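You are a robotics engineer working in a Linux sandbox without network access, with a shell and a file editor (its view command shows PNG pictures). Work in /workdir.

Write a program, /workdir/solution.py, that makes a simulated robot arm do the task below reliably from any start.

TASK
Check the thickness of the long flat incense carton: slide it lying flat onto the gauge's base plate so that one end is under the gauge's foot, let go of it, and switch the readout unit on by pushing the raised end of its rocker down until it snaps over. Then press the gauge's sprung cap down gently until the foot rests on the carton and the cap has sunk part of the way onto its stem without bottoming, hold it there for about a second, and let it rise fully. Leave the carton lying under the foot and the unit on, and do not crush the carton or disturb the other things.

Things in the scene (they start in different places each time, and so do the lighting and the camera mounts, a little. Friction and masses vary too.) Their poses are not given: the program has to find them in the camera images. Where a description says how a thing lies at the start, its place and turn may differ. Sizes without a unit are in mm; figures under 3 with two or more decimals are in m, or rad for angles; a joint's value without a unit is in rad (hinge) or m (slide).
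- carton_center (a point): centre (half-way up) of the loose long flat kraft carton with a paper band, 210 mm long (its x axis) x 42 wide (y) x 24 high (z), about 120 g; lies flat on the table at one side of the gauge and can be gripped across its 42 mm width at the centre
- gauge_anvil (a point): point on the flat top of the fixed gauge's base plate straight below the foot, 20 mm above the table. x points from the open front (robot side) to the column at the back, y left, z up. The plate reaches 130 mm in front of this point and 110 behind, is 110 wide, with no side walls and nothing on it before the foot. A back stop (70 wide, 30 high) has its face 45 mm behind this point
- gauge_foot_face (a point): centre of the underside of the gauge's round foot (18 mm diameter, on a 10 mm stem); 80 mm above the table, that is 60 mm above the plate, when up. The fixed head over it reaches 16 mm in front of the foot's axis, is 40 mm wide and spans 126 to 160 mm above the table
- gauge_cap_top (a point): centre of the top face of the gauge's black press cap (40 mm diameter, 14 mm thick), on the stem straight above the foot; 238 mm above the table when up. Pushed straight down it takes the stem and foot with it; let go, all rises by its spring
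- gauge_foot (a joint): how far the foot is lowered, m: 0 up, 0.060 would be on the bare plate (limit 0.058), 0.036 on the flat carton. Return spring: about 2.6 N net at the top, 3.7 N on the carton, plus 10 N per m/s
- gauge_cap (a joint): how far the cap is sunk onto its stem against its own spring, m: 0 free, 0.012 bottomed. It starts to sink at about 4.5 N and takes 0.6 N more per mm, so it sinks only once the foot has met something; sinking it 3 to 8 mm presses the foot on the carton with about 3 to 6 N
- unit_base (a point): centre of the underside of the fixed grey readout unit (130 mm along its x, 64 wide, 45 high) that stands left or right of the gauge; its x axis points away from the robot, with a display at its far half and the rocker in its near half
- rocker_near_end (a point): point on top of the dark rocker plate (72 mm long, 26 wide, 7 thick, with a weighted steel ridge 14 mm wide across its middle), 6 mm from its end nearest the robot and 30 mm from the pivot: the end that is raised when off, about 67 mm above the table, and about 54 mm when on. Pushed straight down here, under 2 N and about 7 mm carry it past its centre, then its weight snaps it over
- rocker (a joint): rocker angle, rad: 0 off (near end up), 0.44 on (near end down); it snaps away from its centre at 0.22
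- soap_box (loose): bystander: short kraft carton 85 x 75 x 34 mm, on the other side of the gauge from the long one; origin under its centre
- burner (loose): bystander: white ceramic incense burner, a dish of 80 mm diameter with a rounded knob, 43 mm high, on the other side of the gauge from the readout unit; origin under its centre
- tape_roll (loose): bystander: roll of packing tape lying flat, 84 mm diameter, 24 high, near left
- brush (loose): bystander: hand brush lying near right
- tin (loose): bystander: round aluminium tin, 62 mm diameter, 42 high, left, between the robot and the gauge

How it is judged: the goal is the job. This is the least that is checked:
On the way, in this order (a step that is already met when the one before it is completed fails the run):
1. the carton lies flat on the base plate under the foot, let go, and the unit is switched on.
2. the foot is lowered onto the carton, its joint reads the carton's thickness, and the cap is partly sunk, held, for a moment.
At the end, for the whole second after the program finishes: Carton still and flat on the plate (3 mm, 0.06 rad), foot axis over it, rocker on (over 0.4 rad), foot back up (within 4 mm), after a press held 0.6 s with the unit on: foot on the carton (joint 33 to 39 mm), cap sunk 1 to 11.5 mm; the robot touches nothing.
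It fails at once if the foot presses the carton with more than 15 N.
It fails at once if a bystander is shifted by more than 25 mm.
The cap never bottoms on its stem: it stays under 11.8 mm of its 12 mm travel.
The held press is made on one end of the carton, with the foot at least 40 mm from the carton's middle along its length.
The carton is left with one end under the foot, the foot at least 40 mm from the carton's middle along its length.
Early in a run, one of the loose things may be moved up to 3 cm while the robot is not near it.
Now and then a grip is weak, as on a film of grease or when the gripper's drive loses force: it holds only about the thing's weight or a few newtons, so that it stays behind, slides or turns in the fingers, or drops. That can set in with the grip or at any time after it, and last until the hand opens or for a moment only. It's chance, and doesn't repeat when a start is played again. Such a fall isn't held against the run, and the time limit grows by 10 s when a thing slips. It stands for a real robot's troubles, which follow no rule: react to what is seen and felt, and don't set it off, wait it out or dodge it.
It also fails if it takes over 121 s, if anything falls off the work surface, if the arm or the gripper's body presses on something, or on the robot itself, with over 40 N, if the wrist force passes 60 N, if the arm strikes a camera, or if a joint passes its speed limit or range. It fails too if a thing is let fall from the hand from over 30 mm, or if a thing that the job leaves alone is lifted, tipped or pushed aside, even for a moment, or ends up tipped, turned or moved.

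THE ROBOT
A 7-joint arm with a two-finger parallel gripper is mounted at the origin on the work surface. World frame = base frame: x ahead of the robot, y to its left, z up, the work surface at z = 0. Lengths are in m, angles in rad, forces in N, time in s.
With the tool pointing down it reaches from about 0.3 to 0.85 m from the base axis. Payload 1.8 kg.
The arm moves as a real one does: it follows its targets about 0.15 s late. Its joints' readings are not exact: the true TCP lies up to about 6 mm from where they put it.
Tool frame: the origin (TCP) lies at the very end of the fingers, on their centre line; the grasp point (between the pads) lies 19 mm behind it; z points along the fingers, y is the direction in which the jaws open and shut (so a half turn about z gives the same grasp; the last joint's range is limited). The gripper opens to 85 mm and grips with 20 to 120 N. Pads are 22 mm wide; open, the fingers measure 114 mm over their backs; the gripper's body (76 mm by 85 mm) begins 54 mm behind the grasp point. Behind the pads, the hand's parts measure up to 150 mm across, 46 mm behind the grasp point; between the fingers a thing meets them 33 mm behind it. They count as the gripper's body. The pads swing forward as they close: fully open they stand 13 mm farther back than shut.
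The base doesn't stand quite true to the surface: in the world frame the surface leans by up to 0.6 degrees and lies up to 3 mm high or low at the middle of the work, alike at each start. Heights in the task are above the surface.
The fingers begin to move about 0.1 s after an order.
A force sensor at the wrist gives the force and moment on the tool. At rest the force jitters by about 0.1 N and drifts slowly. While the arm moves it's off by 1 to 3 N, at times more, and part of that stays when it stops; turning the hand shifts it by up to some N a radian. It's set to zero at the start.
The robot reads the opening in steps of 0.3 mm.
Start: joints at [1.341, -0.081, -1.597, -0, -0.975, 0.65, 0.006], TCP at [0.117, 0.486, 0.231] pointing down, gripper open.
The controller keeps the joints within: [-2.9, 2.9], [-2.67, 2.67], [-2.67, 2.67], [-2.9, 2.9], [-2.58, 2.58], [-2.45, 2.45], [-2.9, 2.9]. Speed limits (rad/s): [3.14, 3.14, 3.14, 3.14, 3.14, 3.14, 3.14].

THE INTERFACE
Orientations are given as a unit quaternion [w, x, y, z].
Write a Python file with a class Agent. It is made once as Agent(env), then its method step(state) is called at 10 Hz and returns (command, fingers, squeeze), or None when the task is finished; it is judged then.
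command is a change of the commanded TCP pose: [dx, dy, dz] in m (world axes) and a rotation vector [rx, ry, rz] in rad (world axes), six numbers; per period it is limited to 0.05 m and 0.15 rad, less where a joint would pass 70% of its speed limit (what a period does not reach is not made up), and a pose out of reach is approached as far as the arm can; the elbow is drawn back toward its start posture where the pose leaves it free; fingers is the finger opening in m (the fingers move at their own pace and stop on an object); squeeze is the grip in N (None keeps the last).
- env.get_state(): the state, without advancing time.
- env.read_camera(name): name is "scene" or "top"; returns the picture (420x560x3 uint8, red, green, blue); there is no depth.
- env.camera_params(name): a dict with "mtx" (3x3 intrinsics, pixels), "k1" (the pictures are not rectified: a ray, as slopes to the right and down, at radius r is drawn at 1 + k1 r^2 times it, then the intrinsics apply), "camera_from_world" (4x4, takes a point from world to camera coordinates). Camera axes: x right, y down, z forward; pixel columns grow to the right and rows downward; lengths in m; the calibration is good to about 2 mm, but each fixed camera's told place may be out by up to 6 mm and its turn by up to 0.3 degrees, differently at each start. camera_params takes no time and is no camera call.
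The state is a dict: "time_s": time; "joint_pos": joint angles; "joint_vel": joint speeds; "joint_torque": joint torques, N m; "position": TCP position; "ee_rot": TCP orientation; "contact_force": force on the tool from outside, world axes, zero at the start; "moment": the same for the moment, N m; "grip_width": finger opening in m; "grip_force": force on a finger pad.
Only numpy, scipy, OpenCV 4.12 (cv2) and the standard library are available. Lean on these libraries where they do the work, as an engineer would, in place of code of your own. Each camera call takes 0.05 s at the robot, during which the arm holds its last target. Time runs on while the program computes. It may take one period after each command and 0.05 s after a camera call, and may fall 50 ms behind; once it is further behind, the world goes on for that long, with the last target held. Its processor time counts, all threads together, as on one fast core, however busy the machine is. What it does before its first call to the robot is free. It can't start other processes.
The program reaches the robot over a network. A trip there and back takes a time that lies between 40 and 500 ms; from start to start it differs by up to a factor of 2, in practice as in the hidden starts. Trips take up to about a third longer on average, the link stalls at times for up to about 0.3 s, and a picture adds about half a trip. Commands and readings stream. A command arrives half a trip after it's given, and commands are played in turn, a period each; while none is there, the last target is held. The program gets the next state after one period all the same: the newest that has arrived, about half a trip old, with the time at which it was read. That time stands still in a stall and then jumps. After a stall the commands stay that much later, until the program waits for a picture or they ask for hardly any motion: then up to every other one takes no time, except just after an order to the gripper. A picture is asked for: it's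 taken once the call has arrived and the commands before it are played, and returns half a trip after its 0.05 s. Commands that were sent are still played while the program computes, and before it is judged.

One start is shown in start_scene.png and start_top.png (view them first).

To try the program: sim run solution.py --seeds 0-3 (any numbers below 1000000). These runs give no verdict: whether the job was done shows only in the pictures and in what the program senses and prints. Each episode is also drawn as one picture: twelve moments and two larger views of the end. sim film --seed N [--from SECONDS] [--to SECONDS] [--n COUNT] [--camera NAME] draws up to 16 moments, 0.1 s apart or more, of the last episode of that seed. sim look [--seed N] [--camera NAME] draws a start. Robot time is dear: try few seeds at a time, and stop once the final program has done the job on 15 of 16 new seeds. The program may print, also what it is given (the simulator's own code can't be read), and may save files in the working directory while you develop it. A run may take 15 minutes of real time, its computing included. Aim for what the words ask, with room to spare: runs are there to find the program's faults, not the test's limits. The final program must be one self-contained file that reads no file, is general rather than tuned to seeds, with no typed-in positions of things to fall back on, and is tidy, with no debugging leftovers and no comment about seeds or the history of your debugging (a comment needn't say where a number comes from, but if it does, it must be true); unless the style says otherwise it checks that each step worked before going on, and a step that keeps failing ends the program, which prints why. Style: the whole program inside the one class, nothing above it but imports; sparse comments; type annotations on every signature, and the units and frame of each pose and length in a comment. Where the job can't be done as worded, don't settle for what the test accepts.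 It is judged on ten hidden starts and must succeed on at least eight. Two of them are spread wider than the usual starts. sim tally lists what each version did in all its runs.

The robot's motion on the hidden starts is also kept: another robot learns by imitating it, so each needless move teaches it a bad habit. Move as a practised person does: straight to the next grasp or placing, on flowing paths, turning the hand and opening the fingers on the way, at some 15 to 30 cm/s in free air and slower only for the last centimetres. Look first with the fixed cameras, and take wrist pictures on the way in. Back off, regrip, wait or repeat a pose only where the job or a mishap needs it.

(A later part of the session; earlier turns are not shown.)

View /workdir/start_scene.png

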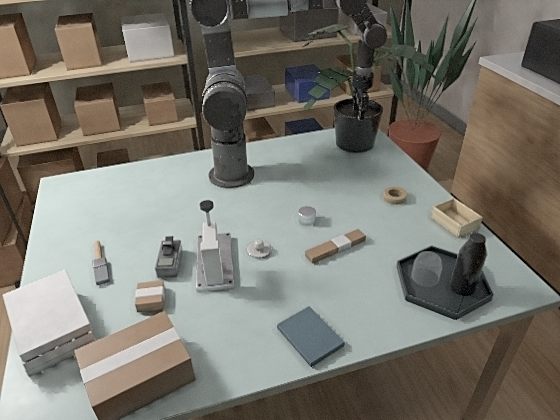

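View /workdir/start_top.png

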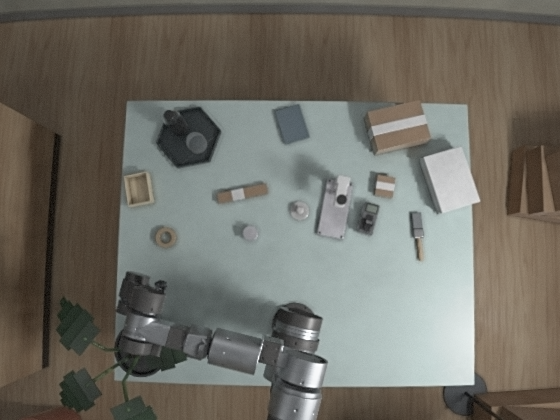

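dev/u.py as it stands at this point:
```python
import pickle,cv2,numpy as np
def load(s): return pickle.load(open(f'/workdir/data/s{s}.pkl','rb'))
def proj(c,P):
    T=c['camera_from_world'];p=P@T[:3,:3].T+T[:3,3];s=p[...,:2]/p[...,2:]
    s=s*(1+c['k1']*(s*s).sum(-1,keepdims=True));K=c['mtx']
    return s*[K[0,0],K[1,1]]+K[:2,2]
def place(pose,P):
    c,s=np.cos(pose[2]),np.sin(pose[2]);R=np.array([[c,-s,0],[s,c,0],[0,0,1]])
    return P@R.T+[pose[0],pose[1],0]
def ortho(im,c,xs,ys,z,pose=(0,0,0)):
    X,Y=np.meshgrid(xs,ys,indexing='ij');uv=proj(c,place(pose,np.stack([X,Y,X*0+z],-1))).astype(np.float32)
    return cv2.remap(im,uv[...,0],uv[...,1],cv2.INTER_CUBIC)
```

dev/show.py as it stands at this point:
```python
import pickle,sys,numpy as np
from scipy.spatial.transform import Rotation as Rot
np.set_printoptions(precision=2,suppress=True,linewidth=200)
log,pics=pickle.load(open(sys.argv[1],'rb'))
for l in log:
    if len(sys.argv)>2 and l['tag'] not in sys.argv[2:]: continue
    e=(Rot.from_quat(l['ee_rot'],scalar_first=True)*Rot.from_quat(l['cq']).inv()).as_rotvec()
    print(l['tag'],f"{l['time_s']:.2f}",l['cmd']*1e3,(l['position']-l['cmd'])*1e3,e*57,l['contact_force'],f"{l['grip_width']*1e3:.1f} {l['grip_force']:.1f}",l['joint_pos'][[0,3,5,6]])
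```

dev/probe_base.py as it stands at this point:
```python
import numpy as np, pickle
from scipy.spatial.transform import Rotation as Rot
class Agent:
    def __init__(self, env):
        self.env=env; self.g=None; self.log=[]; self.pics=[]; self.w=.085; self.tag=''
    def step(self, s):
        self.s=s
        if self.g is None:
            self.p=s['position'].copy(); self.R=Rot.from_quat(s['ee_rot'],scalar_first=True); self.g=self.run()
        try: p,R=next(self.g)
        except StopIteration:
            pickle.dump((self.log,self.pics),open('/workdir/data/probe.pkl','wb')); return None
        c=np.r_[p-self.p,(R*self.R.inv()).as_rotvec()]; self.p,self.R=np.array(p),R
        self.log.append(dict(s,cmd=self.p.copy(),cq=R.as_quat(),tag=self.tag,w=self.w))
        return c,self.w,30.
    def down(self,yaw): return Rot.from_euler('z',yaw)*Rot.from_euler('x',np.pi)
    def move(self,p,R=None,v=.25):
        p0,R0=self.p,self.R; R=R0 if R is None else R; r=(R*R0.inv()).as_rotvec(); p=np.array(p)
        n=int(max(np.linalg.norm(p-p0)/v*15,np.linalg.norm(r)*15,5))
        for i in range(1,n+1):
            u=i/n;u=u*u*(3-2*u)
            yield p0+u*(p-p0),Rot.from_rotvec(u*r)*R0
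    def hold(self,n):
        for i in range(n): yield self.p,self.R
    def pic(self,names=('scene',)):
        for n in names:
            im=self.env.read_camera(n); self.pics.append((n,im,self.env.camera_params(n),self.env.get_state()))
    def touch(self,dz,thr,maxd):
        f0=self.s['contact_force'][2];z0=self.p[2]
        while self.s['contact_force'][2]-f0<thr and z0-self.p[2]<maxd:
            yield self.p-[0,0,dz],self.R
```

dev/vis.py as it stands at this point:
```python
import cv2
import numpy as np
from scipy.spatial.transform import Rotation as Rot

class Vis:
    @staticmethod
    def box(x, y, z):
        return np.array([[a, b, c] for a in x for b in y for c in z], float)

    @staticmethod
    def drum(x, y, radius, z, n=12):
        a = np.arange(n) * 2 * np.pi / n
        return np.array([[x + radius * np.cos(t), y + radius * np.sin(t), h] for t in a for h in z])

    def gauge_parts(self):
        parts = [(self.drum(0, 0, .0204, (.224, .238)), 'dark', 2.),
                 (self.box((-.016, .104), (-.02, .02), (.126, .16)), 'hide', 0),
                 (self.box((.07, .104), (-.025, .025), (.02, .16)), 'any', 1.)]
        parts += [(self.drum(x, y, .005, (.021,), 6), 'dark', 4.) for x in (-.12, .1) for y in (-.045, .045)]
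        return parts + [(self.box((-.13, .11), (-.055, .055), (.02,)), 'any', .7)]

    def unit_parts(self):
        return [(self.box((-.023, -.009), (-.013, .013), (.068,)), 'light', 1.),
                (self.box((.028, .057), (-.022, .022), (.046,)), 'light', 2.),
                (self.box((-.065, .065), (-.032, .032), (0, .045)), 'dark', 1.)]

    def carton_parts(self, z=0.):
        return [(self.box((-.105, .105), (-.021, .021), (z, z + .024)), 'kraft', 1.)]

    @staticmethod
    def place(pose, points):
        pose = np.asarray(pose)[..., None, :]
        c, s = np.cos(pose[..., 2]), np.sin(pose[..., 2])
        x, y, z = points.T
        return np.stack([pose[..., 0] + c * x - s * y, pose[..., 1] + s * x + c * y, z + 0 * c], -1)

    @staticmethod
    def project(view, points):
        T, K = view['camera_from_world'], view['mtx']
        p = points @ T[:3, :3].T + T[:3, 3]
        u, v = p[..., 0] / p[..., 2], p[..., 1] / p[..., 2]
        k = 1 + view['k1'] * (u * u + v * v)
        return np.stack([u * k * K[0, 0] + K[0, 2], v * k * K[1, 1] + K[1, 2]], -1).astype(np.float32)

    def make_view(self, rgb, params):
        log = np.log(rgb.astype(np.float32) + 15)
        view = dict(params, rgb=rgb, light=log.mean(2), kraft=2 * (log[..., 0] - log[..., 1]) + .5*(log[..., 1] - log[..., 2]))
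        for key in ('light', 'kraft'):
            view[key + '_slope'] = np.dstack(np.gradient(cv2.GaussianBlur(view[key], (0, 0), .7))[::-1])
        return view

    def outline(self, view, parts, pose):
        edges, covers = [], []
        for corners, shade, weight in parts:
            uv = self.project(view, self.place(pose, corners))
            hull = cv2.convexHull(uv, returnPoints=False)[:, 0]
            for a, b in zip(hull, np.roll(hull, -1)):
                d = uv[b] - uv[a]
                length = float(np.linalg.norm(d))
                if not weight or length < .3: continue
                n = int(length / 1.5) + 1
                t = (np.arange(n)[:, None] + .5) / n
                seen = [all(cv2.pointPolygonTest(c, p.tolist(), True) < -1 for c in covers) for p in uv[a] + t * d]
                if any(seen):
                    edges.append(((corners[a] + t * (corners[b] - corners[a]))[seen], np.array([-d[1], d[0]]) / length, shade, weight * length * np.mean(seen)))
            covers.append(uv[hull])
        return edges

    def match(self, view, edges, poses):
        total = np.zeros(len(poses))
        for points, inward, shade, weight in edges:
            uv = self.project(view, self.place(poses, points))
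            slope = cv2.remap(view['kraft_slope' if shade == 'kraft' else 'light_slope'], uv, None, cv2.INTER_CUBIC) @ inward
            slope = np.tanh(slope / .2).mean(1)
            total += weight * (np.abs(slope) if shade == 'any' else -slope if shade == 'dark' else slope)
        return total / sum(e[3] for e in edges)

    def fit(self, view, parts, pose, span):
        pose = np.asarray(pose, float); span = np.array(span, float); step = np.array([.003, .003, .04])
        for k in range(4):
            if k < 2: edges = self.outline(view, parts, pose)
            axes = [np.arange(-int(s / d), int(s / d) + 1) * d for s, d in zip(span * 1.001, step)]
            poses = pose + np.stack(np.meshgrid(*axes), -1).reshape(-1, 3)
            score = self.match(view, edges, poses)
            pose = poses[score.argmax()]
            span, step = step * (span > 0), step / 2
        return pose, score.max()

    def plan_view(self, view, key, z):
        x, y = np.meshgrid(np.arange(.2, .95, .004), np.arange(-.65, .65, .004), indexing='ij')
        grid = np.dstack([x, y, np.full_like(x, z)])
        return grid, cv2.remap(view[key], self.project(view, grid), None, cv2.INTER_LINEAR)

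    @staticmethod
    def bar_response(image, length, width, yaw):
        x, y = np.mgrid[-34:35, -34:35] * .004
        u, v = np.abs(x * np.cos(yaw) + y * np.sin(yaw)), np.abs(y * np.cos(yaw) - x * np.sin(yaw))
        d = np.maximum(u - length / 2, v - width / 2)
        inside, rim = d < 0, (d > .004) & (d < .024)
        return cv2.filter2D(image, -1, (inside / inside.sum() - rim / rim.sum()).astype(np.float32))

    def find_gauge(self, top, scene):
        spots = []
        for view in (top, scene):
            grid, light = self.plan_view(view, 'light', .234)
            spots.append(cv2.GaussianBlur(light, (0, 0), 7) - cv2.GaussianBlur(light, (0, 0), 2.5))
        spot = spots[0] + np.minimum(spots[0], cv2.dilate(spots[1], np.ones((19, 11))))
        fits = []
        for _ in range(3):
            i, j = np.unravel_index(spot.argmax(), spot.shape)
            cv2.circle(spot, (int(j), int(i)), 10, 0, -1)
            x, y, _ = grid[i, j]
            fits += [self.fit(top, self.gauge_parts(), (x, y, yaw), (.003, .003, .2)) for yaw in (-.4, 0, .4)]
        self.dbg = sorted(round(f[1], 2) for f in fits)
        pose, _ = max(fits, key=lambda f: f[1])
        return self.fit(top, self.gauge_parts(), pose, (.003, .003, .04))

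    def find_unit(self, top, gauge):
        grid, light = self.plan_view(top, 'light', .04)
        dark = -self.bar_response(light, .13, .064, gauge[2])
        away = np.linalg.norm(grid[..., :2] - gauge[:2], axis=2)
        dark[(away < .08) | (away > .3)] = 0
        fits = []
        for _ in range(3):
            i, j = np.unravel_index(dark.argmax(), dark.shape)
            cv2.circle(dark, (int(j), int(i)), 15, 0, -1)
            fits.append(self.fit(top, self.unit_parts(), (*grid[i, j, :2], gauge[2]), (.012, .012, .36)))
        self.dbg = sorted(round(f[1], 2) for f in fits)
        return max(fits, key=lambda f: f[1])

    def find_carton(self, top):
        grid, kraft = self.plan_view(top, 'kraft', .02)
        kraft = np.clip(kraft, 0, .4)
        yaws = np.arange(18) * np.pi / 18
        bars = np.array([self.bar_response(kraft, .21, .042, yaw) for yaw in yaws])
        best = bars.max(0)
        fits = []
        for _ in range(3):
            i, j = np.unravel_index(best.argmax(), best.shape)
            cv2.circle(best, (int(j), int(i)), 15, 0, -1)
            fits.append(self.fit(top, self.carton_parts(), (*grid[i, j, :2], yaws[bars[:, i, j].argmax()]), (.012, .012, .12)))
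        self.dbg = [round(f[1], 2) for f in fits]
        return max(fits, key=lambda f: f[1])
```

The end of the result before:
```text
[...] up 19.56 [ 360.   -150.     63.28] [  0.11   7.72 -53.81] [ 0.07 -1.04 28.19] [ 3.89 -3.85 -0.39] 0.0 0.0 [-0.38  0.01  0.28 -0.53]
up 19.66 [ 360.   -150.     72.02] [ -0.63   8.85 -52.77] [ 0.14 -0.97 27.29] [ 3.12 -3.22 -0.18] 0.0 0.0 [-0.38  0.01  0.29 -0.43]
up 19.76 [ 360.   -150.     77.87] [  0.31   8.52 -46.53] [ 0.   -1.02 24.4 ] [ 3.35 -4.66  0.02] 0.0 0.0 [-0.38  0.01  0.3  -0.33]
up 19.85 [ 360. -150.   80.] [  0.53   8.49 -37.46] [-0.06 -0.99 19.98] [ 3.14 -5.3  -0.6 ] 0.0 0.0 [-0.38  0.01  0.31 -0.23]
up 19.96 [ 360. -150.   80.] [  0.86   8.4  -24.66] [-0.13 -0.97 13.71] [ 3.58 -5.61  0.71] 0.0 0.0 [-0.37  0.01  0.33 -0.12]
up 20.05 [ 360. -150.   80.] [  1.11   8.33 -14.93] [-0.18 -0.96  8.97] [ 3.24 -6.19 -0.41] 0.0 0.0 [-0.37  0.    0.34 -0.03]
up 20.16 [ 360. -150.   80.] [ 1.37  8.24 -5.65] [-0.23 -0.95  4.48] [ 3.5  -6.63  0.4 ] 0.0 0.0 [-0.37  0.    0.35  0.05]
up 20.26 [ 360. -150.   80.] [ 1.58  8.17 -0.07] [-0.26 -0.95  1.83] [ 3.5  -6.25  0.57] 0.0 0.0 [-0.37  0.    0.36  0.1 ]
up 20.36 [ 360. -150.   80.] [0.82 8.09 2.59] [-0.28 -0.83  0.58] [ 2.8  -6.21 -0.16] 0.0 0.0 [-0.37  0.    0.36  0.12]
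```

```bash
cd /workdir/dev; cat > d.py <<'E'
from u import *
from scipy.spatial.transform import Rotation as Rot
log,pics=pickle.load(open('../data/probe0.pkl','rb'))
out=[]
for n,im,c,s in pics[2:]:
    if n!='scene': continue
    R=Rot.from_quat(s['ee_rot'],scalar_first=True);p=s['position']
    u,v=proj(c,p).astype(int);k=8
    a=cv2.resize(im[v-85:v+15,u-35:u+35,::-1],None,fx=k,fy=k,interpolation=cv2.INTER_CUBIC)
    a=(255*(a/255)**.7).astype(np.uint8)
    for q,col in ((p,(0,0,255)),(p+R.apply([0,.03,0]),(0,255,0)),(p+R.apply([.03,0,0]),(255,0,0)),(p+R.apply([0,0,-.05]),(0,0,255)),(p+R.apply([0,0,-.1]),(0,0,255))):
        cv2.circle(a,tuple(((proj(c,q)-[u-35,v-85]+.5)*k).astype(int).tolist()),3,col,-1)
    out.append(a)
out.append(out[0]*0)
cv2.imwrite('/tmp/o.png',np.vstack([np.hstack(out[:3]),np.hstack(out[3:6])]))
cv2.imwrite('/tmp/o2.png',cv2.resize(np.hstack([pics[2][1],pics[3][1]])[...,::-1],None,fx=1.6,fy=1.6))
E
python d.py
```

View /tmp/o.png

View /tmp/o2.png

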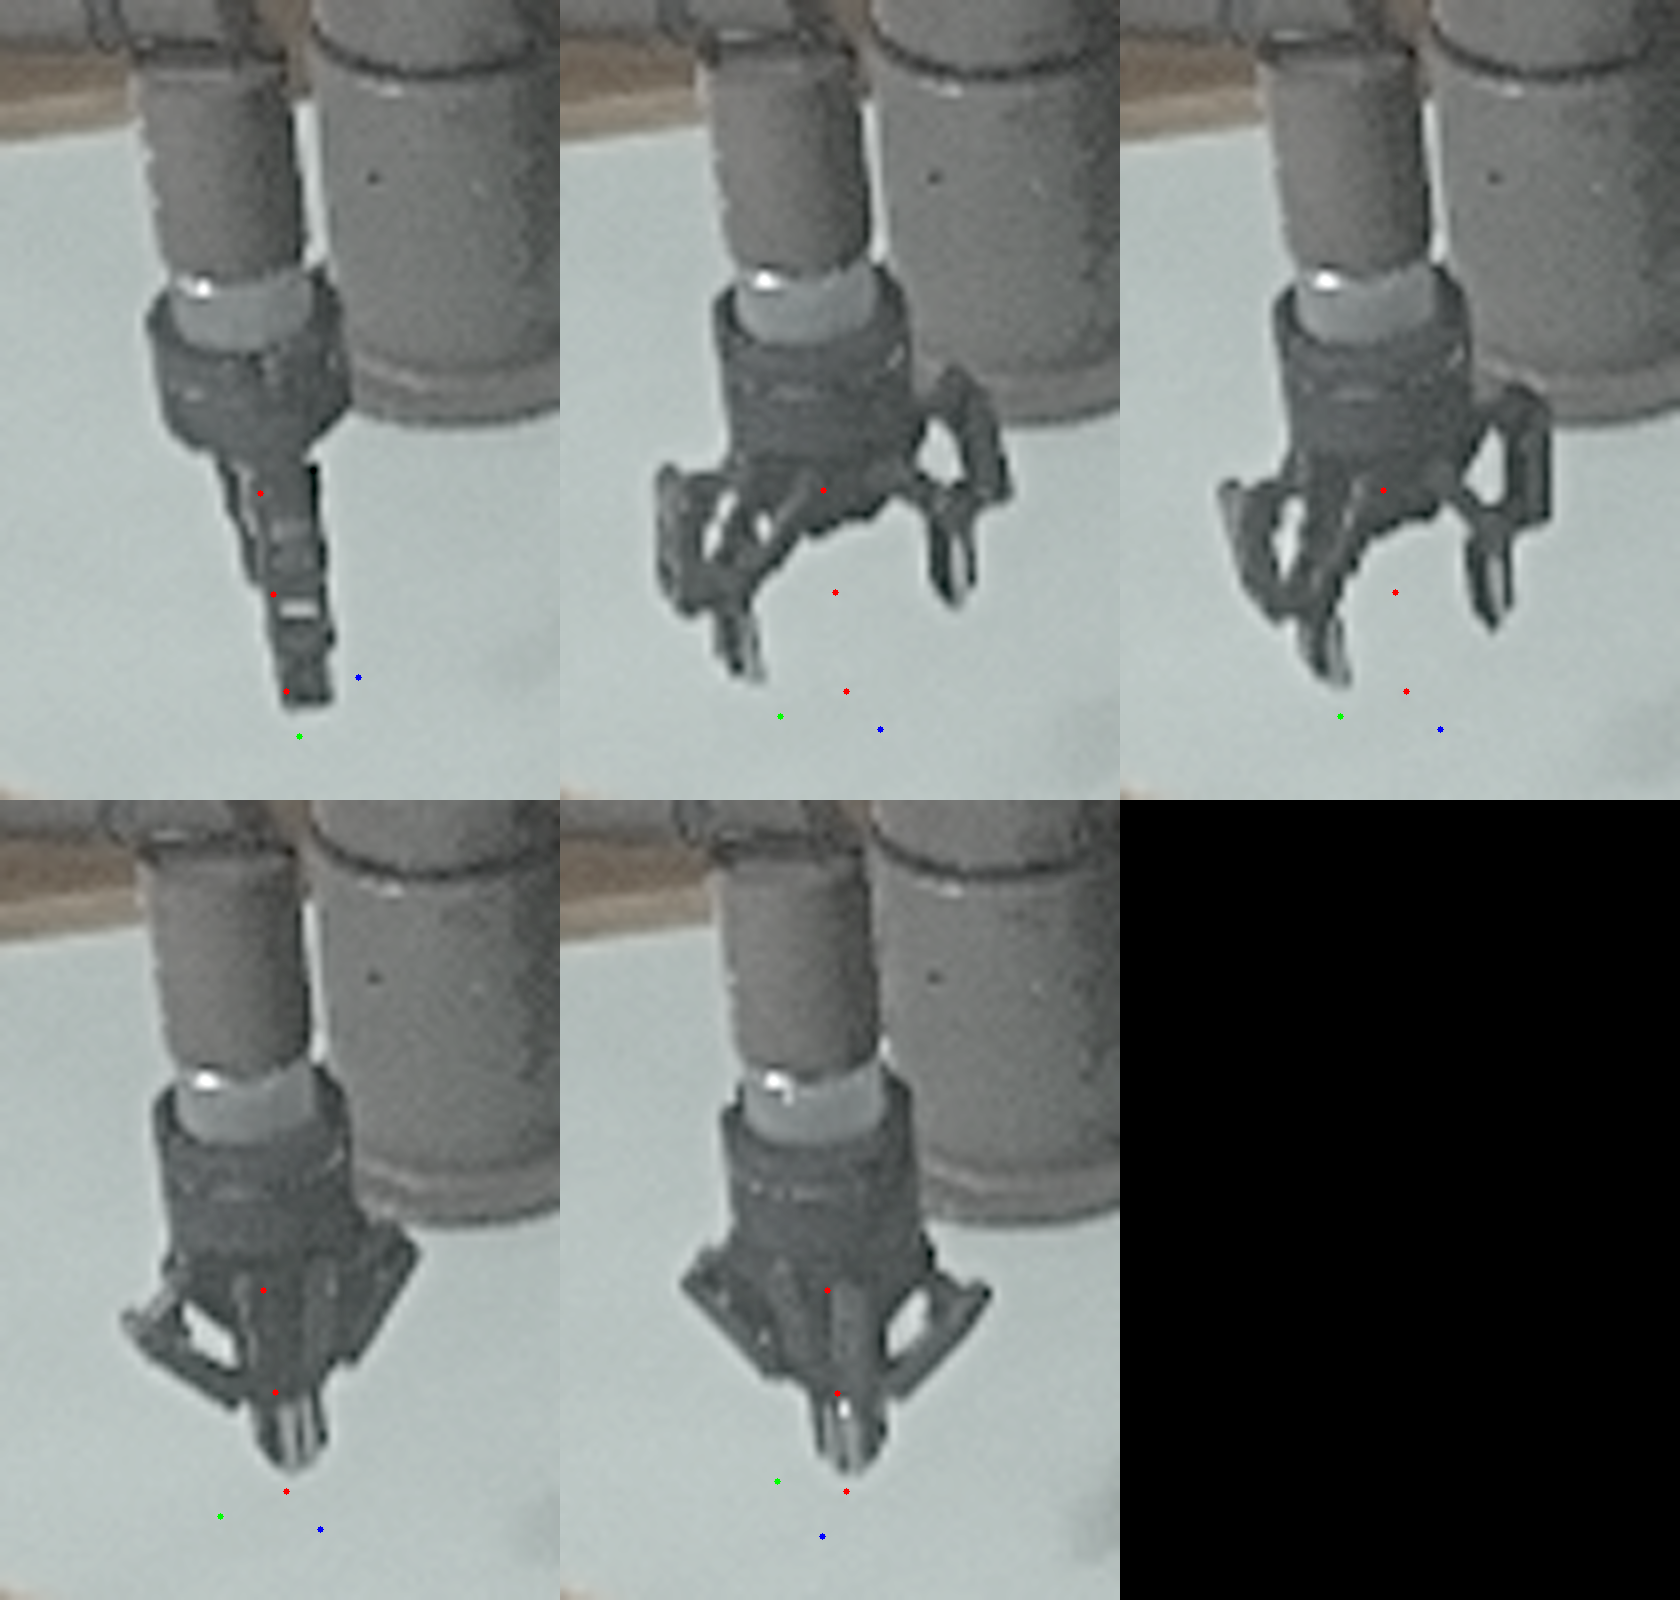

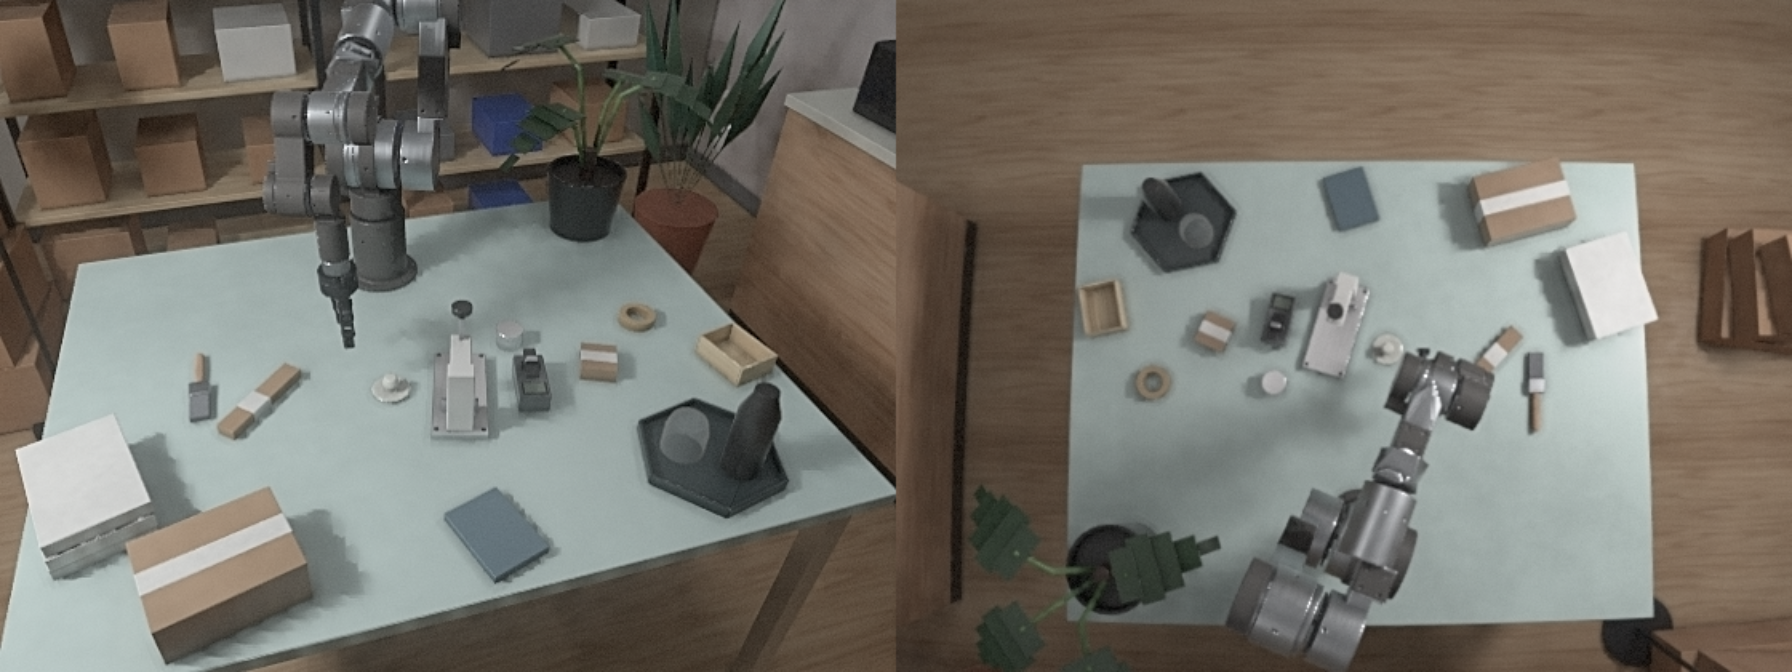

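```bash
cd /workdir; sed -i "s/self.p=s\['position'\].copy(); self.R=Rot.from_quat(s\['ee_rot'\],scalar_first=True); self.g/self.p=np.array([.117,.486,.231]); m=Rot.from_quat(s['ee_rot'],scalar_first=True).as_matrix(); self.R=self.down(np.arctan2(m[1,0],m[0,0])); self.g/" dev/probe_base.py
cp dev/probe_base.py probe.py; cat >> probe.py <<'E'
    def run(self):
        self.pic(('scene','top'))
        for k,(x,y,yaw) in enumerate(((.29,.34,1.2),(.72,.22,.6),(.72,-.2,0),(.30,-.35,-.9))):
            self.tag='go'; self.w=.064
            if k==2:
                yield from self.move((.72,.2,.31),v=.35)
                yield from self.move((x,y,.31),v=.35)
            yield from self.move((x,y,.12),self.down(yaw),v=.35)
            yield from self.hold(3); self.pic()
            self.w=0
            yield from self.move((x,y,.06))
            yield from self.hold(2); self.pic()
            yield from self.move((x,y,.009),v=.12)
            yield from self.hold(4)
            self.tag='touch'
            yield from self.touch(.0005,2,.02)
            z=self.s['position'][2]
            print(self.s['position'].round(4),self.s['contact_force'].round(1),self.s['joint_pos'].round(2))
            self.tag='go'
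            yield from self.move((x,y,.12))
E
for s in 2 4 10; do sim run probe.py --seeds $s; cp data/probe.pkl data/probe$s.pkl; done;  python dev/show.py data/probe2.pkl touch | tail -32
```

```text
seed 2: ran (31.85 s)
  peaks (forces smoothed over 0.04 s; joint_speed as a share of its limit): {'wrist_N': 13.48, 'joint_speed': 0.3}
  printed:
    [ 0.2899  0.3401 -0.0014] [-0.2 -0.3  3. ] [ 0.87  0.   -2.01 -0.   -0.81  0.32 -0.33]
    [0.7197 0.2201 0.0016] [-1.4 -0.8  2.8] [ 0.3   0.81 -1.02 -0.   -0.59  0.73 -0.3 ]
    [ 0.7198 -0.1999  0.0042] [-2.1 -0.5  2.8] [-0.27  0.78 -1.05 -0.   -0.59  0.73 -0.27]
    [ 0.2997 -0.35    0.003 ] [-2.7  0.3  4.3] [-0.86  0.03 -1.97 -0.   -0.81  0.34  0.04]
seed 2 drawn, picture: /workdir/pics/film_28_2.png
1 run
seed 4: ran (31.86 s)
  peaks (forces smoothed over 0.04 s; joint_speed as a share of its limit): {'wrist_N': 14.91, 'joint_speed': 0.3}
  printed:
    [ 0.2899  0.3401 -0.0014] [-0.4 -0.5  4.3] [ 0.87  0.   -2.01 -0.   -0.81  0.32 -0.33]
    [0.7197 0.2202 0.0016] [-1.3  1.2  3.6] [ 0.3   0.81 -1.02 -0.   -0.59  0.73 -0.3 ]
    [ 0.7198 -0.1999  0.0042] [-0.7  3.1  3.2] [-0.27  0.78 -1.05 -0.   -0.59  0.73 -0.27]
    [ 0.2999 -0.3499  0.003 ] [1.3 3.9 2.9] [-0.86  0.03 -1.97  0.   -0.81  0.34  0.04]
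seed 4 drawn, picture: /workdir/pics/film_29_4.png
1 run
seed 10: ran (32.27 s)
  peaks (forces smoothed over 0.04 s; joint_speed as a share of its limit): {'wrist_N': 14.91, 'joint_speed': 0.3}
  printed:
    [ 0.2899  0.3401 -0.0014] [-0.1 -0.4  5.1] [ 0.87  0.   -2.01 -0.   -0.81  0.32 -0.33]
    [0.7196 0.2201 0.0017] [0.2 0.8 1.9] [ 0.3   0.81 -1.02 -0.   -0.59  0.73 -0.3 ]
    [ 0.7197 -0.1999  0.0043] [0.8 0.9 1.6] [-0.27  0.78 -1.05 -0.   -0.58  0.73 -0.27]
    [ 0.2997 -0.35    0.0031] [1.6 0.8 1.3] [-0.86  0.03 -1.97 -0.   -0.81  0.34  0.04]
seed 10 drawn, picture: /workdir/pics/film_30_10.png
1 run
touch 21.10 [ 720.  -200.     8.5] [-0.74  0.21  0.87] [ 0.02  0.09 -0.  ] [-1.13 -0.32 -0.17] 0.0 0.0 [-0.27 -0.    0.74 -0.27]
touch 21.20 [ 720. -200.    8.] [ 0.22 -0.02  1.82] [-0.02 -0.06  0.  ] [-1.44 -0.66  0.11] 0.0 0.0 [-0.27 -0.    0.74 -0.27]
touch 21.29 [ 720.  -200.     7.5] [ 0.14 -0.03  1.91] [-0.02 -0.06 -0.  ] [-1.39 -0.53 -0.17] 0.0 0.0 [-0.27 -0.    0.74 -0.27]
touch 21.40 [ 720. -200.    7.] [ 0.75 -0.17  2.47] [-0.05 -0.15  0.  ] [-1.18 -0.7   0.05] 0.0 0.0 [-0.27 -0.    0.74 -0.27]
touch 21.50 [ 720.  -200.     6.5] [ 0.57 -0.14  2.18] [-0.04 -0.13 -0.  ] [-0.95 -0.59 -0.03] 0.0 0.0 [-0.27 -0.    0.74 -0.27]
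touch 21.60 [ 720. -200.    6.] [-0.38  0.13  1.74] [-0.01 -0.   -0.  ] [-1.59 -0.71  0.15] 0.0 0.0 [-0.27 -0.    0.73 -0.27]
touch 21.70 [ 720.  -200.     5.5] [-0.91  0.27  1.44] [ 0.01  0.06 -0.  ] [-1.33 -0.82  0.37] 0.0 0.0 [-0.27 -0.    0.73 -0.27]
touch 21.79 [ 720. -200.    5.] [-1.2   0.34  1.33] [ 0.02  0.1  -0.  ] [-1.38 -0.68  0.2 ] 0.0 0.0 [-0.27 -0.    0.73 -0.27]
touch 21.90 [ 720.  -200.     4.5] [-1.5   0.44  1.14] [ 0.03  0.14 -0.  ] [-1.36 -0.86 -0.07] 0.0 0.0 [-0.27 -0.    0.73 -0.27]
touch 22.00 [ 720. -200.    4.] [-1.02  0.29  1.65] [ 0.02  0.09 -0.  ] [-1.14 -0.86  0.08] 0.0 0.0 [-0.27 -0.    0.73 -0.27]
touch 22.10 [ 720.  -200.     3.5] [-0.41  0.14  2.3 ] [ 0.    0.02 -0.  ] [-1.23 -0.83  0.07] 0.0 0.0 [-0.27 -0.    0.73 -0.27]
touch 22.20 [ 720. -200.    3.] [-0.34  0.1   2.43] [-0.    0.02 -0.  ] [-1.44 -0.72  0.13] 0.0 0.0 [-0.27 -0.    0.73 -0.27]
touch 22.29 [ 720.  -200.     2.5] [-0.35  0.12  2.46] [ 0.    0.02 -0.  ] [-1.23 -0.51  0.06] 0.0 0.0 [-0.27 -0.    0.73 -0.27]
touch 22.40 [ 720. -200.    2.] [-0.28  0.09  2.49] [-0.    0.01 -0.  ] [-1.35 -0.85  0.08] 0.0 0.0 [-0.27 -0.    0.73 -0.27]
touch 22.49 [ 720.  -200.     1.5] [-0.25  0.07  2.79] [-0.    0.02 -0.  ] [-1.69 -0.71  0.98] -0.0 0.3 [-0.27 -0.    0.73 -0.27]
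touch 27.93 [ 300.  -350.     8.5] [-0.66  0.47  1.12] [ 0.07  0.07 -0.01] [-2.36  0.11 -0.42] 0.0 0.0 [-0.86 -0.    0.34  0.04]
touch 28.02 [ 300. -350.    8.] [ 0.04 -0.33  1.84] [-0.04 -0.02 -0.  ] [-1.96 -0.12  0.22] 0.0 0.0 [-0.86 -0.    0.34  0.04]
touch 28.12 [ 300.  -350.     7.5] [-0.04 -0.23  2.19] [-0.03 -0.02 -0.01] [-2.27  0.21 -0.19] 0.0 0.0 [-0.86 -0.    0.34  0.04]
touch 28.23 [ 300. -350.    7.] [ 0.11 -0.41  2.82] [-0.05 -0.03 -0.  ] [-1.98 -0.04  0.12] 0.0 0.0 [-0.86 -0.    0.34  0.04]
touch 28.32 [ 300.  -350.     6.5] [ 0.03 -0.32  3.01] [-0.05 -0.03 -0.  ] [-2.15 -0.25  0.19] 0.0 0.0 [-0.86 -0.    0.34  0.04]
touch 28.36 [ 300. -350.    6.] [-0.05 -0.21  3.31] [-0.04 -0.02 -0.  ] [-2.17  0.02  0.08] 0.0 0.0 [-0.86 -0.    0.34  0.04]
touch 28.53 [ 300.  -350.     5.5] [-0.27  0.03  2.61] [-0.01  0.   -0.  ] [-1.93 -0.05  0.01] 0.0 0.0 [-0.86 -0.    0.34  0.04]
touch 28.63 [ 300. -350.    5.] [-0.27  0.03  2.6 ] [-0.    0.01 -0.  ] [-1.76 -0.01 -0.11] 0.0 0.0 [-0.86 -0.    0.34  0.04]
touch 28.73 [ 300.  -350.     4.5] [-0.28  0.03  2.63] [-0.    0.01 -0.01] [-1.84 -0.08  0.24] 0.0 0.0 [-0.86 -0.    0.34  0.04]
touch 28.83 [ 300. -350.    4.] [-0.28  0.04  2.59] [-0.    0.01 -0.01] [-1.84 -0.07  0.22] 0.0 0.0 [-0.86 -0.    0.34  0.04]
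touch 28.93 [ 300.  -350.     3.5] [-0.28  0.04  2.62] [-0.    0.01 -0.01] [-1.86  0.19  0.06] 0.0 0.0 [-0.86 -0.    0.34  0.04]
touch 29.03 [ 300. -350.    3.] [-0.28  0.04  2.59] [-0.    0.01 -0.  ] [-2.11 -0.12 -0.17] 0.0 0.0 [-0.86 -0.    0.34  0.04]
touch 29.13 [ 300.  -350.     2.5] [-0.28  0.04  2.58] [-0.    0.01 -0.01] [-2.05 -0.13  0.22] 0.0 0.0 [-0.86 -0.    0.34  0.04]
touch 29.23 [ 300. -350.    2.] [-0.28  0.04  2.59] [-0.    0.01 -0.  ] [-2.08 -0.12  0.41] 0.0 0.0 [-0.86 -0.    0.34  0.04]
touch 29.33 [ 300.  -350.     1.5] [-0.28  0.04  2.58] [-0.    0.01 -0.  ] [-2.1  -0.09  0.16] 0.0 0.0 [-0.86 -0.    0.34  0.04]
touch 29.43 [ 300. -350.    1.] [-0.28  0.04  2.58] [-0.    0.01 -0.  ] [-2.2 -0.   0.1] 0.0 0.0 [-0.86 -0.    0.34  0.04]
touch 29.52 [ 300.  -350.     0.5] [-0.28  0.04  2.63] [-0.    0.01 -0.  ] [-2.18 -0.12  0.16] 0.0 0.0 [-0.86 -0.    0.34  0.04]
```

```bash
cd /workdir/dev; python - <<'E'
import re
s=open('vis.py').read()
a=s.index('    def make_view'); b=s.index('    def fit(')
s=s[:a]+'''    LEAN = Rot.from_rotvec([-.0064, -.0052, 0])
    ORIGIN = np.array([0, 0, -.0007])

    def hand_parts(self, tcp, turn, opening):
        dy = opening / 2 - .0427
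        dz = np.sqrt(.0575 ** 2 - (.037 + dy) ** 2) - .044
        swing = np.arctan2(.037, .044) - np.arctan2(.037 + dy, .044 + dz)
        elbow = np.array([.0306, -.1077]) + .0317 * np.array([np.cos(swing - .12), np.sin(swing - .12)])
        knuckle = np.array([.0682 + dy, -.0642 + dz])
        pin = np.array([.0502 + dy, -.0577 + dz])
        def link(a, b, r=.0055): return np.vstack([self.drum(*p, r, (0,), 6)[:, :2] for p in (a, b)])
        profiles = [(.011, np.array([[.0427, -.0132], [.05, -.0132], [.057, -.034], [.057, -.052], [.0427, -.052]]) + [dy, dz]),
                    (.0135, link(pin, knuckle)), (.0195, link(pin, (.0132, -.1017))),
                    (.011, link(knuckle, elbow)), (.008, link(elbow, (.0306, -.1077)))]
        solids = [np.array([[x, side * y, z] for y, z in profile for x in (-half, half)]) for half, profile in profiles for side in (-1, 1)]
        solids += [self.drum(0, 0, .0375, (-.165, -.115)), self.box((-.02, .02), (-.036, .036), (-.125, -.095))]
        return [(tcp + turn.apply(s), 'dark', 1.) for s in solids] + [(tcp + turn.apply(self.drum(0, 0, .03, (-.26, -.16))), 'dark', 0.)]

    def make_view(self, rgb, params):
        log = np.log(rgb.astype(np.float32) + 15)
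        T = np.eye(4); T[:3, :3], T[:3, 3] = self.LEAN.as_matrix(), self.ORIGIN
        shades = cv2.transform(log, np.array([[1, 1, 1], [6, -4.5, -1.5]]) / 3)
        soft = cv2.GaussianBlur(shades, (0, 0), .7)
        slopes = cv2.merge([cv2.Sobel(soft, -1, *d, ksize=1, scale=.5) for d in ((1, 0), (0, 1))])
        return dict(params, camera_from_world=params['camera_from_world'] @ T, rgb=rgb, light=shades[..., 0], kraft=shades[..., 1], slopes=slopes)

    def outline(self, view, parts, pose, merged=False):
        pixels = [self.project(view, self.place(pose, p[0])) for p in parts]
        hulls = [cv2.convexHull(uv, returnPoints=False)[:, 0] for uv in pixels]
        rows = []
        for k, ((corners, shade, weight), uv, a) in enumerate(zip(parts, pixels, hulls)):
            b = np.roll(a, -1)
            length = np.linalg.norm(uv[b] - uv[a], axis=1) + 1e-6
            count = (length / 2).astype(int) + 1
            edge = np.repeat(np.arange(len(a)), count)
            t = np.concatenate([(np.arange(n) + .5) / n for n in count])[:, None]
            inward = ((uv[b] - uv[a])[:, ::-1] * [-1, 1] / length[:, None])[edge] * (-1 if shade == 'dark' else 1)
            covers = [pixels[i][hulls[i]] for i in range(len(parts) if merged else k) if i != k]
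            seen = [weight > 0 and all(cv2.pointPolygonTest(c, p, True) < -1 for c in covers) for p in ((1 - t) * uv[a[edge]] + t * uv[b[edge]]).tolist()]
            slope = np.zeros((len(edge), 2, 2)); slope[:, :, int(shade == 'kraft')] = inward
            rows.append(np.c_[(1 - t) * corners[a[edge]] + t * corners[b[edge]], slope.reshape(-1, 4), weight * (length / count)[edge], (edge + 1 + 100*k) * (shade == 'any')][seen])
        return np.vstack(rows)

    def match(self, view, rim, poses):
        uv = self.project(view, self.place(poses, rim[:, :3]))
        slope = np.einsum('pnc,nc->pn', cv2.remap(view['slopes'], uv, None, cv2.INTER_CUBIC), rim[:, 3:7].astype(np.float32))
        groups = (rim[:, 8:] == np.unique(np.r_[0, rim[:, 8]])) * rim[:, 7:8] / rim[:, 7].sum()
        sums = np.tanh(slope / .2) @ groups
        return sums[:, 0] + np.abs(sums[:, 1:]).sum(1)

'''+s[b:]
s=s.replace("def fit(self, view, parts, pose, span):","def fit(self, view, parts, pose, span, merged=False):").replace("self.outline(view, parts, pose)\n","self.outline(view, parts, pose, merged)\n")
open('vis.py','w').write(s)
E
cat > e.py <<'E'
from u import *
from vis import Vis
from scipy.spatial.transform import Rotation as Rot
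import time
np.set_printoptions(precision=1,suppress=True,legacy='1.25')
cv2.setNumThreads(1)
V=Vis();out=[]
for seed in (0,2,4,10):
  log,pics=pickle.load(open(f'../data/probe{seed}.pkl','rb'))
  for n,im,c,s in pics[2:]:
    if n!='scene': continue
    t=time.process_time()
    view=V.make_view(im,c)
    R=V.LEAN.inv()*Rot.from_quat(s['ee_rot'],scalar_first=True);p=V.LEAN.inv().apply(s['position']-V.ORIGIN)
    parts=V.hand_parts(p,R,s['grip_width'])
    q,sc=V.fit(view,parts,(0,0,0),(.03,.02,0),True)
    print(seed,p*1e3,round(s['grip_width'],3),q[:2]*1e3,round(sc,2),round(time.process_time()-t,3))
    u,v=V.project(view,p).astype(int);k=5
    a=cv2.resize(im[v-70:v+10,u-40:u+40,::-1],None,fx=k,fy=k,interpolation=cv2.INTER_CUBIC)
    a=(255*(a/255)**.7).astype(np.uint8)
    for w in V.project(view,V.place(q,V.outline(view,parts,q,True)[:,:3])):
        cv2.circle(a,tuple(((w-[u-40,v-70]+.5)*k).astype(int).tolist()),1,(0,0,255),-1)
    out.append(a)
cv2.imwrite('/tmp/o.png',np.vstack([np.hstack(out[i:i+4]) for i in (0,5,9)]))
E
python e.py
```

View /tmp/o.png

```text
0 [ 362.5 -144.6   87. ] 0.085 [-35.2   6. ] 0.7 0.08
0 [ 362.6 -144.6   87.1] 0.085 [-19.5   5.6] 0.74 0.076
0 [ 362.4 -144.6   87. ] 0.064 [-22.5   6. ] 0.81 0.063
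0 [ 362.4 -144.6   87. ] 0.0 [-20.3   6.4] 0.86 0.068
0 [ 362.4 -144.4   86.6] 0.0 [-18.    4.9] 0.84 0.058
2 [289.6 339.7 121.9] 0.064 [-32.6  16.1] 0.77 0.078
2 [290.4 340.   62.1] 0.0 [-14.2   7.5] 0.82 0.062
2 [719.2 218.8 116.4] 0.064 [-9.   4.5] 0.62 0.072
2 [720.6 219.5  59.3] 0.0 [-10.1   4.9] 0.61 0.061
2 [ 722.4 -200.8  118.5] 0.064 [-3.   6.8] 0.82 0.047
2 [ 719.9 -200.2   55.8] 0.0 [-4.9  5.6] 0.88 0.036
2 [ 300.9 -350.7  117.8] 0.064 [-6.   9.4] 0.81 0.033
2 [ 300.3 -350.6   57.7] 0.0 [-6.8 10.5] 0.75 0.038
4 [289.5 339.7 121.8] 0.064 [-30.4   7.9] 0.66 0.038
4 [290.5 340.   62.1] 0.0 [-28.1   6. ] 0.7 0.042
4 [719.1 218.7 116.3] 0.064 [-15.8   2.6] 0.74 0.039
4 [720.7 219.5  59.4] 0.0 [-16.1   3. ] 0.69 0.044
4 [ 722.3 -200.9  118.1] 0.064 [-13.5   1.9] 0.77 0.038
4 [ 720.  -200.2   55.9] 0.0 [-12.4   0.8] 0.79 0.039
4 [ 301.  -350.7  117.8] 0.064 [-20.2   1.5] 0.79 0.043
4 [ 300.3 -350.6   57.7] 0.0 [-15.8   1.5] 0.7 0.043
10 [289.7 339.7 122.4] 0.064 [-21.   13.5] 0.65 0.041
10 [290.4 339.9  62.1] 0.0 [-10.9   8.6] 0.73 0.052
10 [719.4 218.9 116.5] 0.064 [-2.3  5.2] 0.63 0.063
10 [720.5 219.5  59.1] 0.0 [-5.2  5.6] 0.61 0.045
10 [ 722.2 -200.9  117.9] 0.064 [0.  6.4] 0.71 0.048
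10 [ 719.7 -200.2   55.6] 0.0 [-0.4  5.2] 0.78 0.045
10 [ 300.9 -350.7  117.8] 0.064 [-2.3  9.4] 0.74 0.041
10 [ 300.3 -350.4   57.6] 0.0 [2.3 9. ] 0.68 0.038
```

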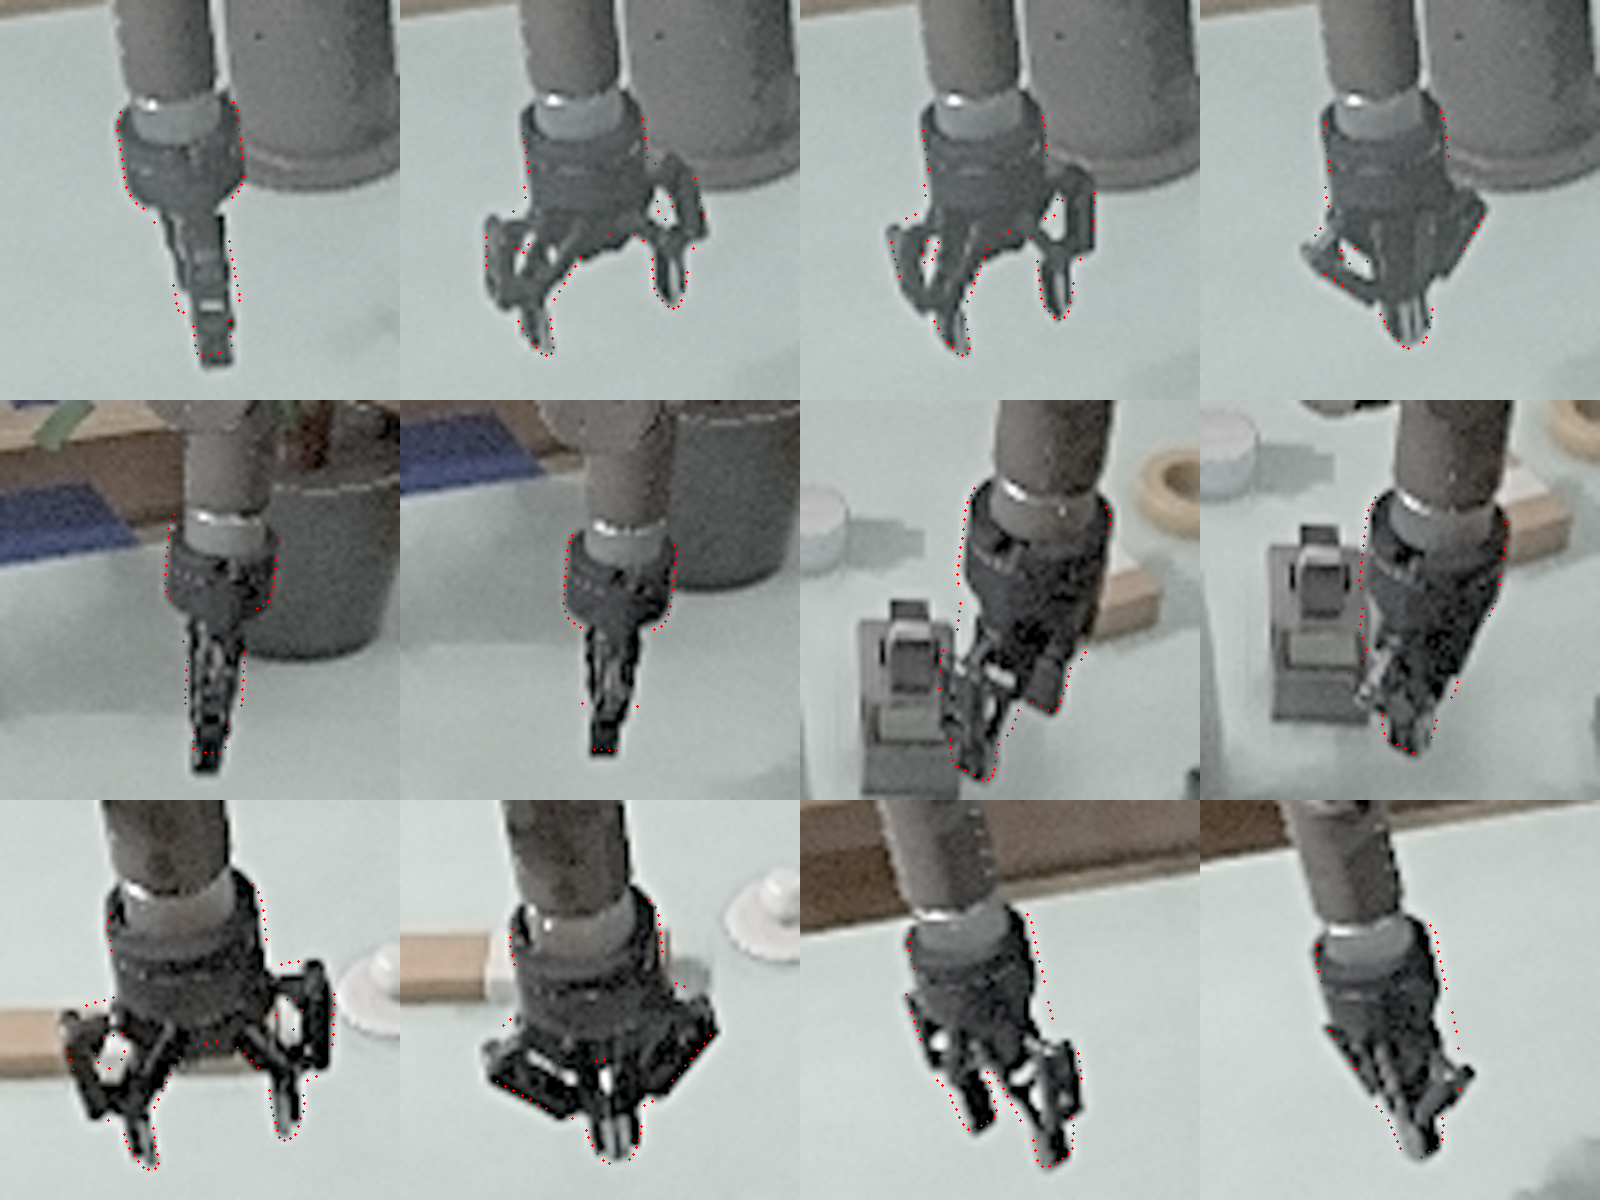

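```bash
cd /workdir/dev; python - <<'E'
s=open('vis.py').read()
a=s.index('        def link('); b=s.index('    def make_view')
s=s[:a]+'''        H = self.H
        def link(a, b, r): return np.vstack([self.drum(*p, r, (0,), 6)[:, :2] for p in (a, b)])
        profiles = [(H['fw'], np.array([[.0427, -.0132], [H['ft'], -.0132], [H['fb'], -.034], [H['fb'], -.052], [.0427, -.052]]) + [dy, dz]),
                    (H['w1'], link(pin, knuckle, H['r1'])), (H['w2'], link(pin, (.0132, -.1017), H['r2'])),
                    (H['w3'], link(knuckle, elbow, H['r3'])), (H['w4'], link(elbow, (.0306, -.1077), H['r4']))]
        solids = [np.array([[x, side * y, z] for y, z in profile for x in (-half, half)]) for half, profile in profiles for side in (-1, 1)]
        solids += [np.vstack([self.drum(0, 0, H['br'], (-.16, -H['bz'])), self.box((-H['px'], H['px']), (-H['py'], H['py']), (-H['pz'],))])]
        return [(tcp + turn.apply(s), 'dark', 3. if k < 2 else 1.) for k, s in enumerate(solids)] + [(tcp + turn.apply(self.drum(0, 0, .033, (-.26, -.16))), 'dark', 0.)]

    H = dict(fw=.011, ft=.05, fb=.057, w1=.0135, r1=.0055, w2=.0185, r2=.0055, w3=.011, r3=.0055, w4=.008, r4=.0055, br=.0375, bz=.115, px=.02, py=.025, pz=.09)

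'''+s[b:]
s=s.replace("p, True) < -1 for","p, True) < (.05 if merged else -1) for")
s=s.replace("soft = cv2.GaussianBlur(shades, (0, 0), .7)","soft = cv2.GaussianBlur(np.dstack([np.exp(shades[..., 0]) / 120, shades[..., 1]]).astype(np.float32), (0, 0), .7)")
open('vis.py','w').write(s)
E
cat > f.py <<'E'
from u import *
from vis import Vis
from scipy.spatial.transform import Rotation as Rot
cv2.setNumThreads(1)
V=Vis();D=[]
for seed in (0,2,4,10):
  log,pics=pickle.load(open(f'../data/probe{seed}.pkl','rb'))
  for n,im,c,s in pics[2:]:
    if n!='scene': continue
    D.append((V.make_view(im,c),V.LEAN.inv().apply(s['position']-V.ORIGIN),V.LEAN.inv()*Rot.from_quat(s['ee_rot'],scalar_first=True),s['grip_width']))
for it in range(3):
    Q=[V.fit(v,V.hand_parts(p,R,w),(0,0,0),(.03,.02,0),True)[0] for v,p,R,w in D]
    def S(): return np.mean([V.match(v,V.outline(v,V.hand_parts(p,R,w),q,True),q[None])[0] for (v,p,R,w),q in zip(D,Q)])
    best=S()
    for k in V.H:
        for d in (1,-1):
            for _ in range(4):
                st=d*(.002 if k in('bz','px','py','pz') else .001)
                V.H[k]+=st;s=S()
                if s>best+2e-4: best=s
                else: V.H[k]-=st;break
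    print(best,{k:round(v,4) for k,v in V.H.items()})
E
time python f.py
```

```text
0.7842119456258628 {'fw': 0.009, 'ft': 0.05, 'fb': 0.057, 'w1': 0.0135, 'r1': 0.0065, 'w2': 0.0165, 'r2': 0.0055, 'w3': 0.011, 'r3': 0.0055, 'w4': 0.008, 'r4': 0.0055, 'br': 0.0365, 'bz': 0.121, 'px': 0.02, 'py': 0.025, 'pz': 0.086}
0.8099038973222987 {'fw': 0.009, 'ft': 0.05, 'fb': 0.056, 'w1': 0.0135, 'r1': 0.0065, 'w2': 0.0155, 'r2': 0.0055, 'w3': 0.011, 'r3': 0.0055, 'w4': 0.008, 'r4': 0.0055, 'br': 0.0365, 'bz': 0.129, 'px': 0.016, 'py': 0.029, 'pz': 0.084}
0.8172901695907783 {'fw': 0.009, 'ft': 0.05, 'fb': 0.055, 'w1': 0.0125, 'r1': 0.0065, 'w2': 0.0145, 'r2': 0.0055, 'w3': 0.011, 'r3': 0.0055, 'w4': 0.008, 'r4': 0.0055, 'br': 0.0365, 'bz': 0.131, 'px': 0.016, 'py': 0.029, 'pz': 0.082}

real	0m52.759s
user	0m52.383s
sys	0m1.022s
```

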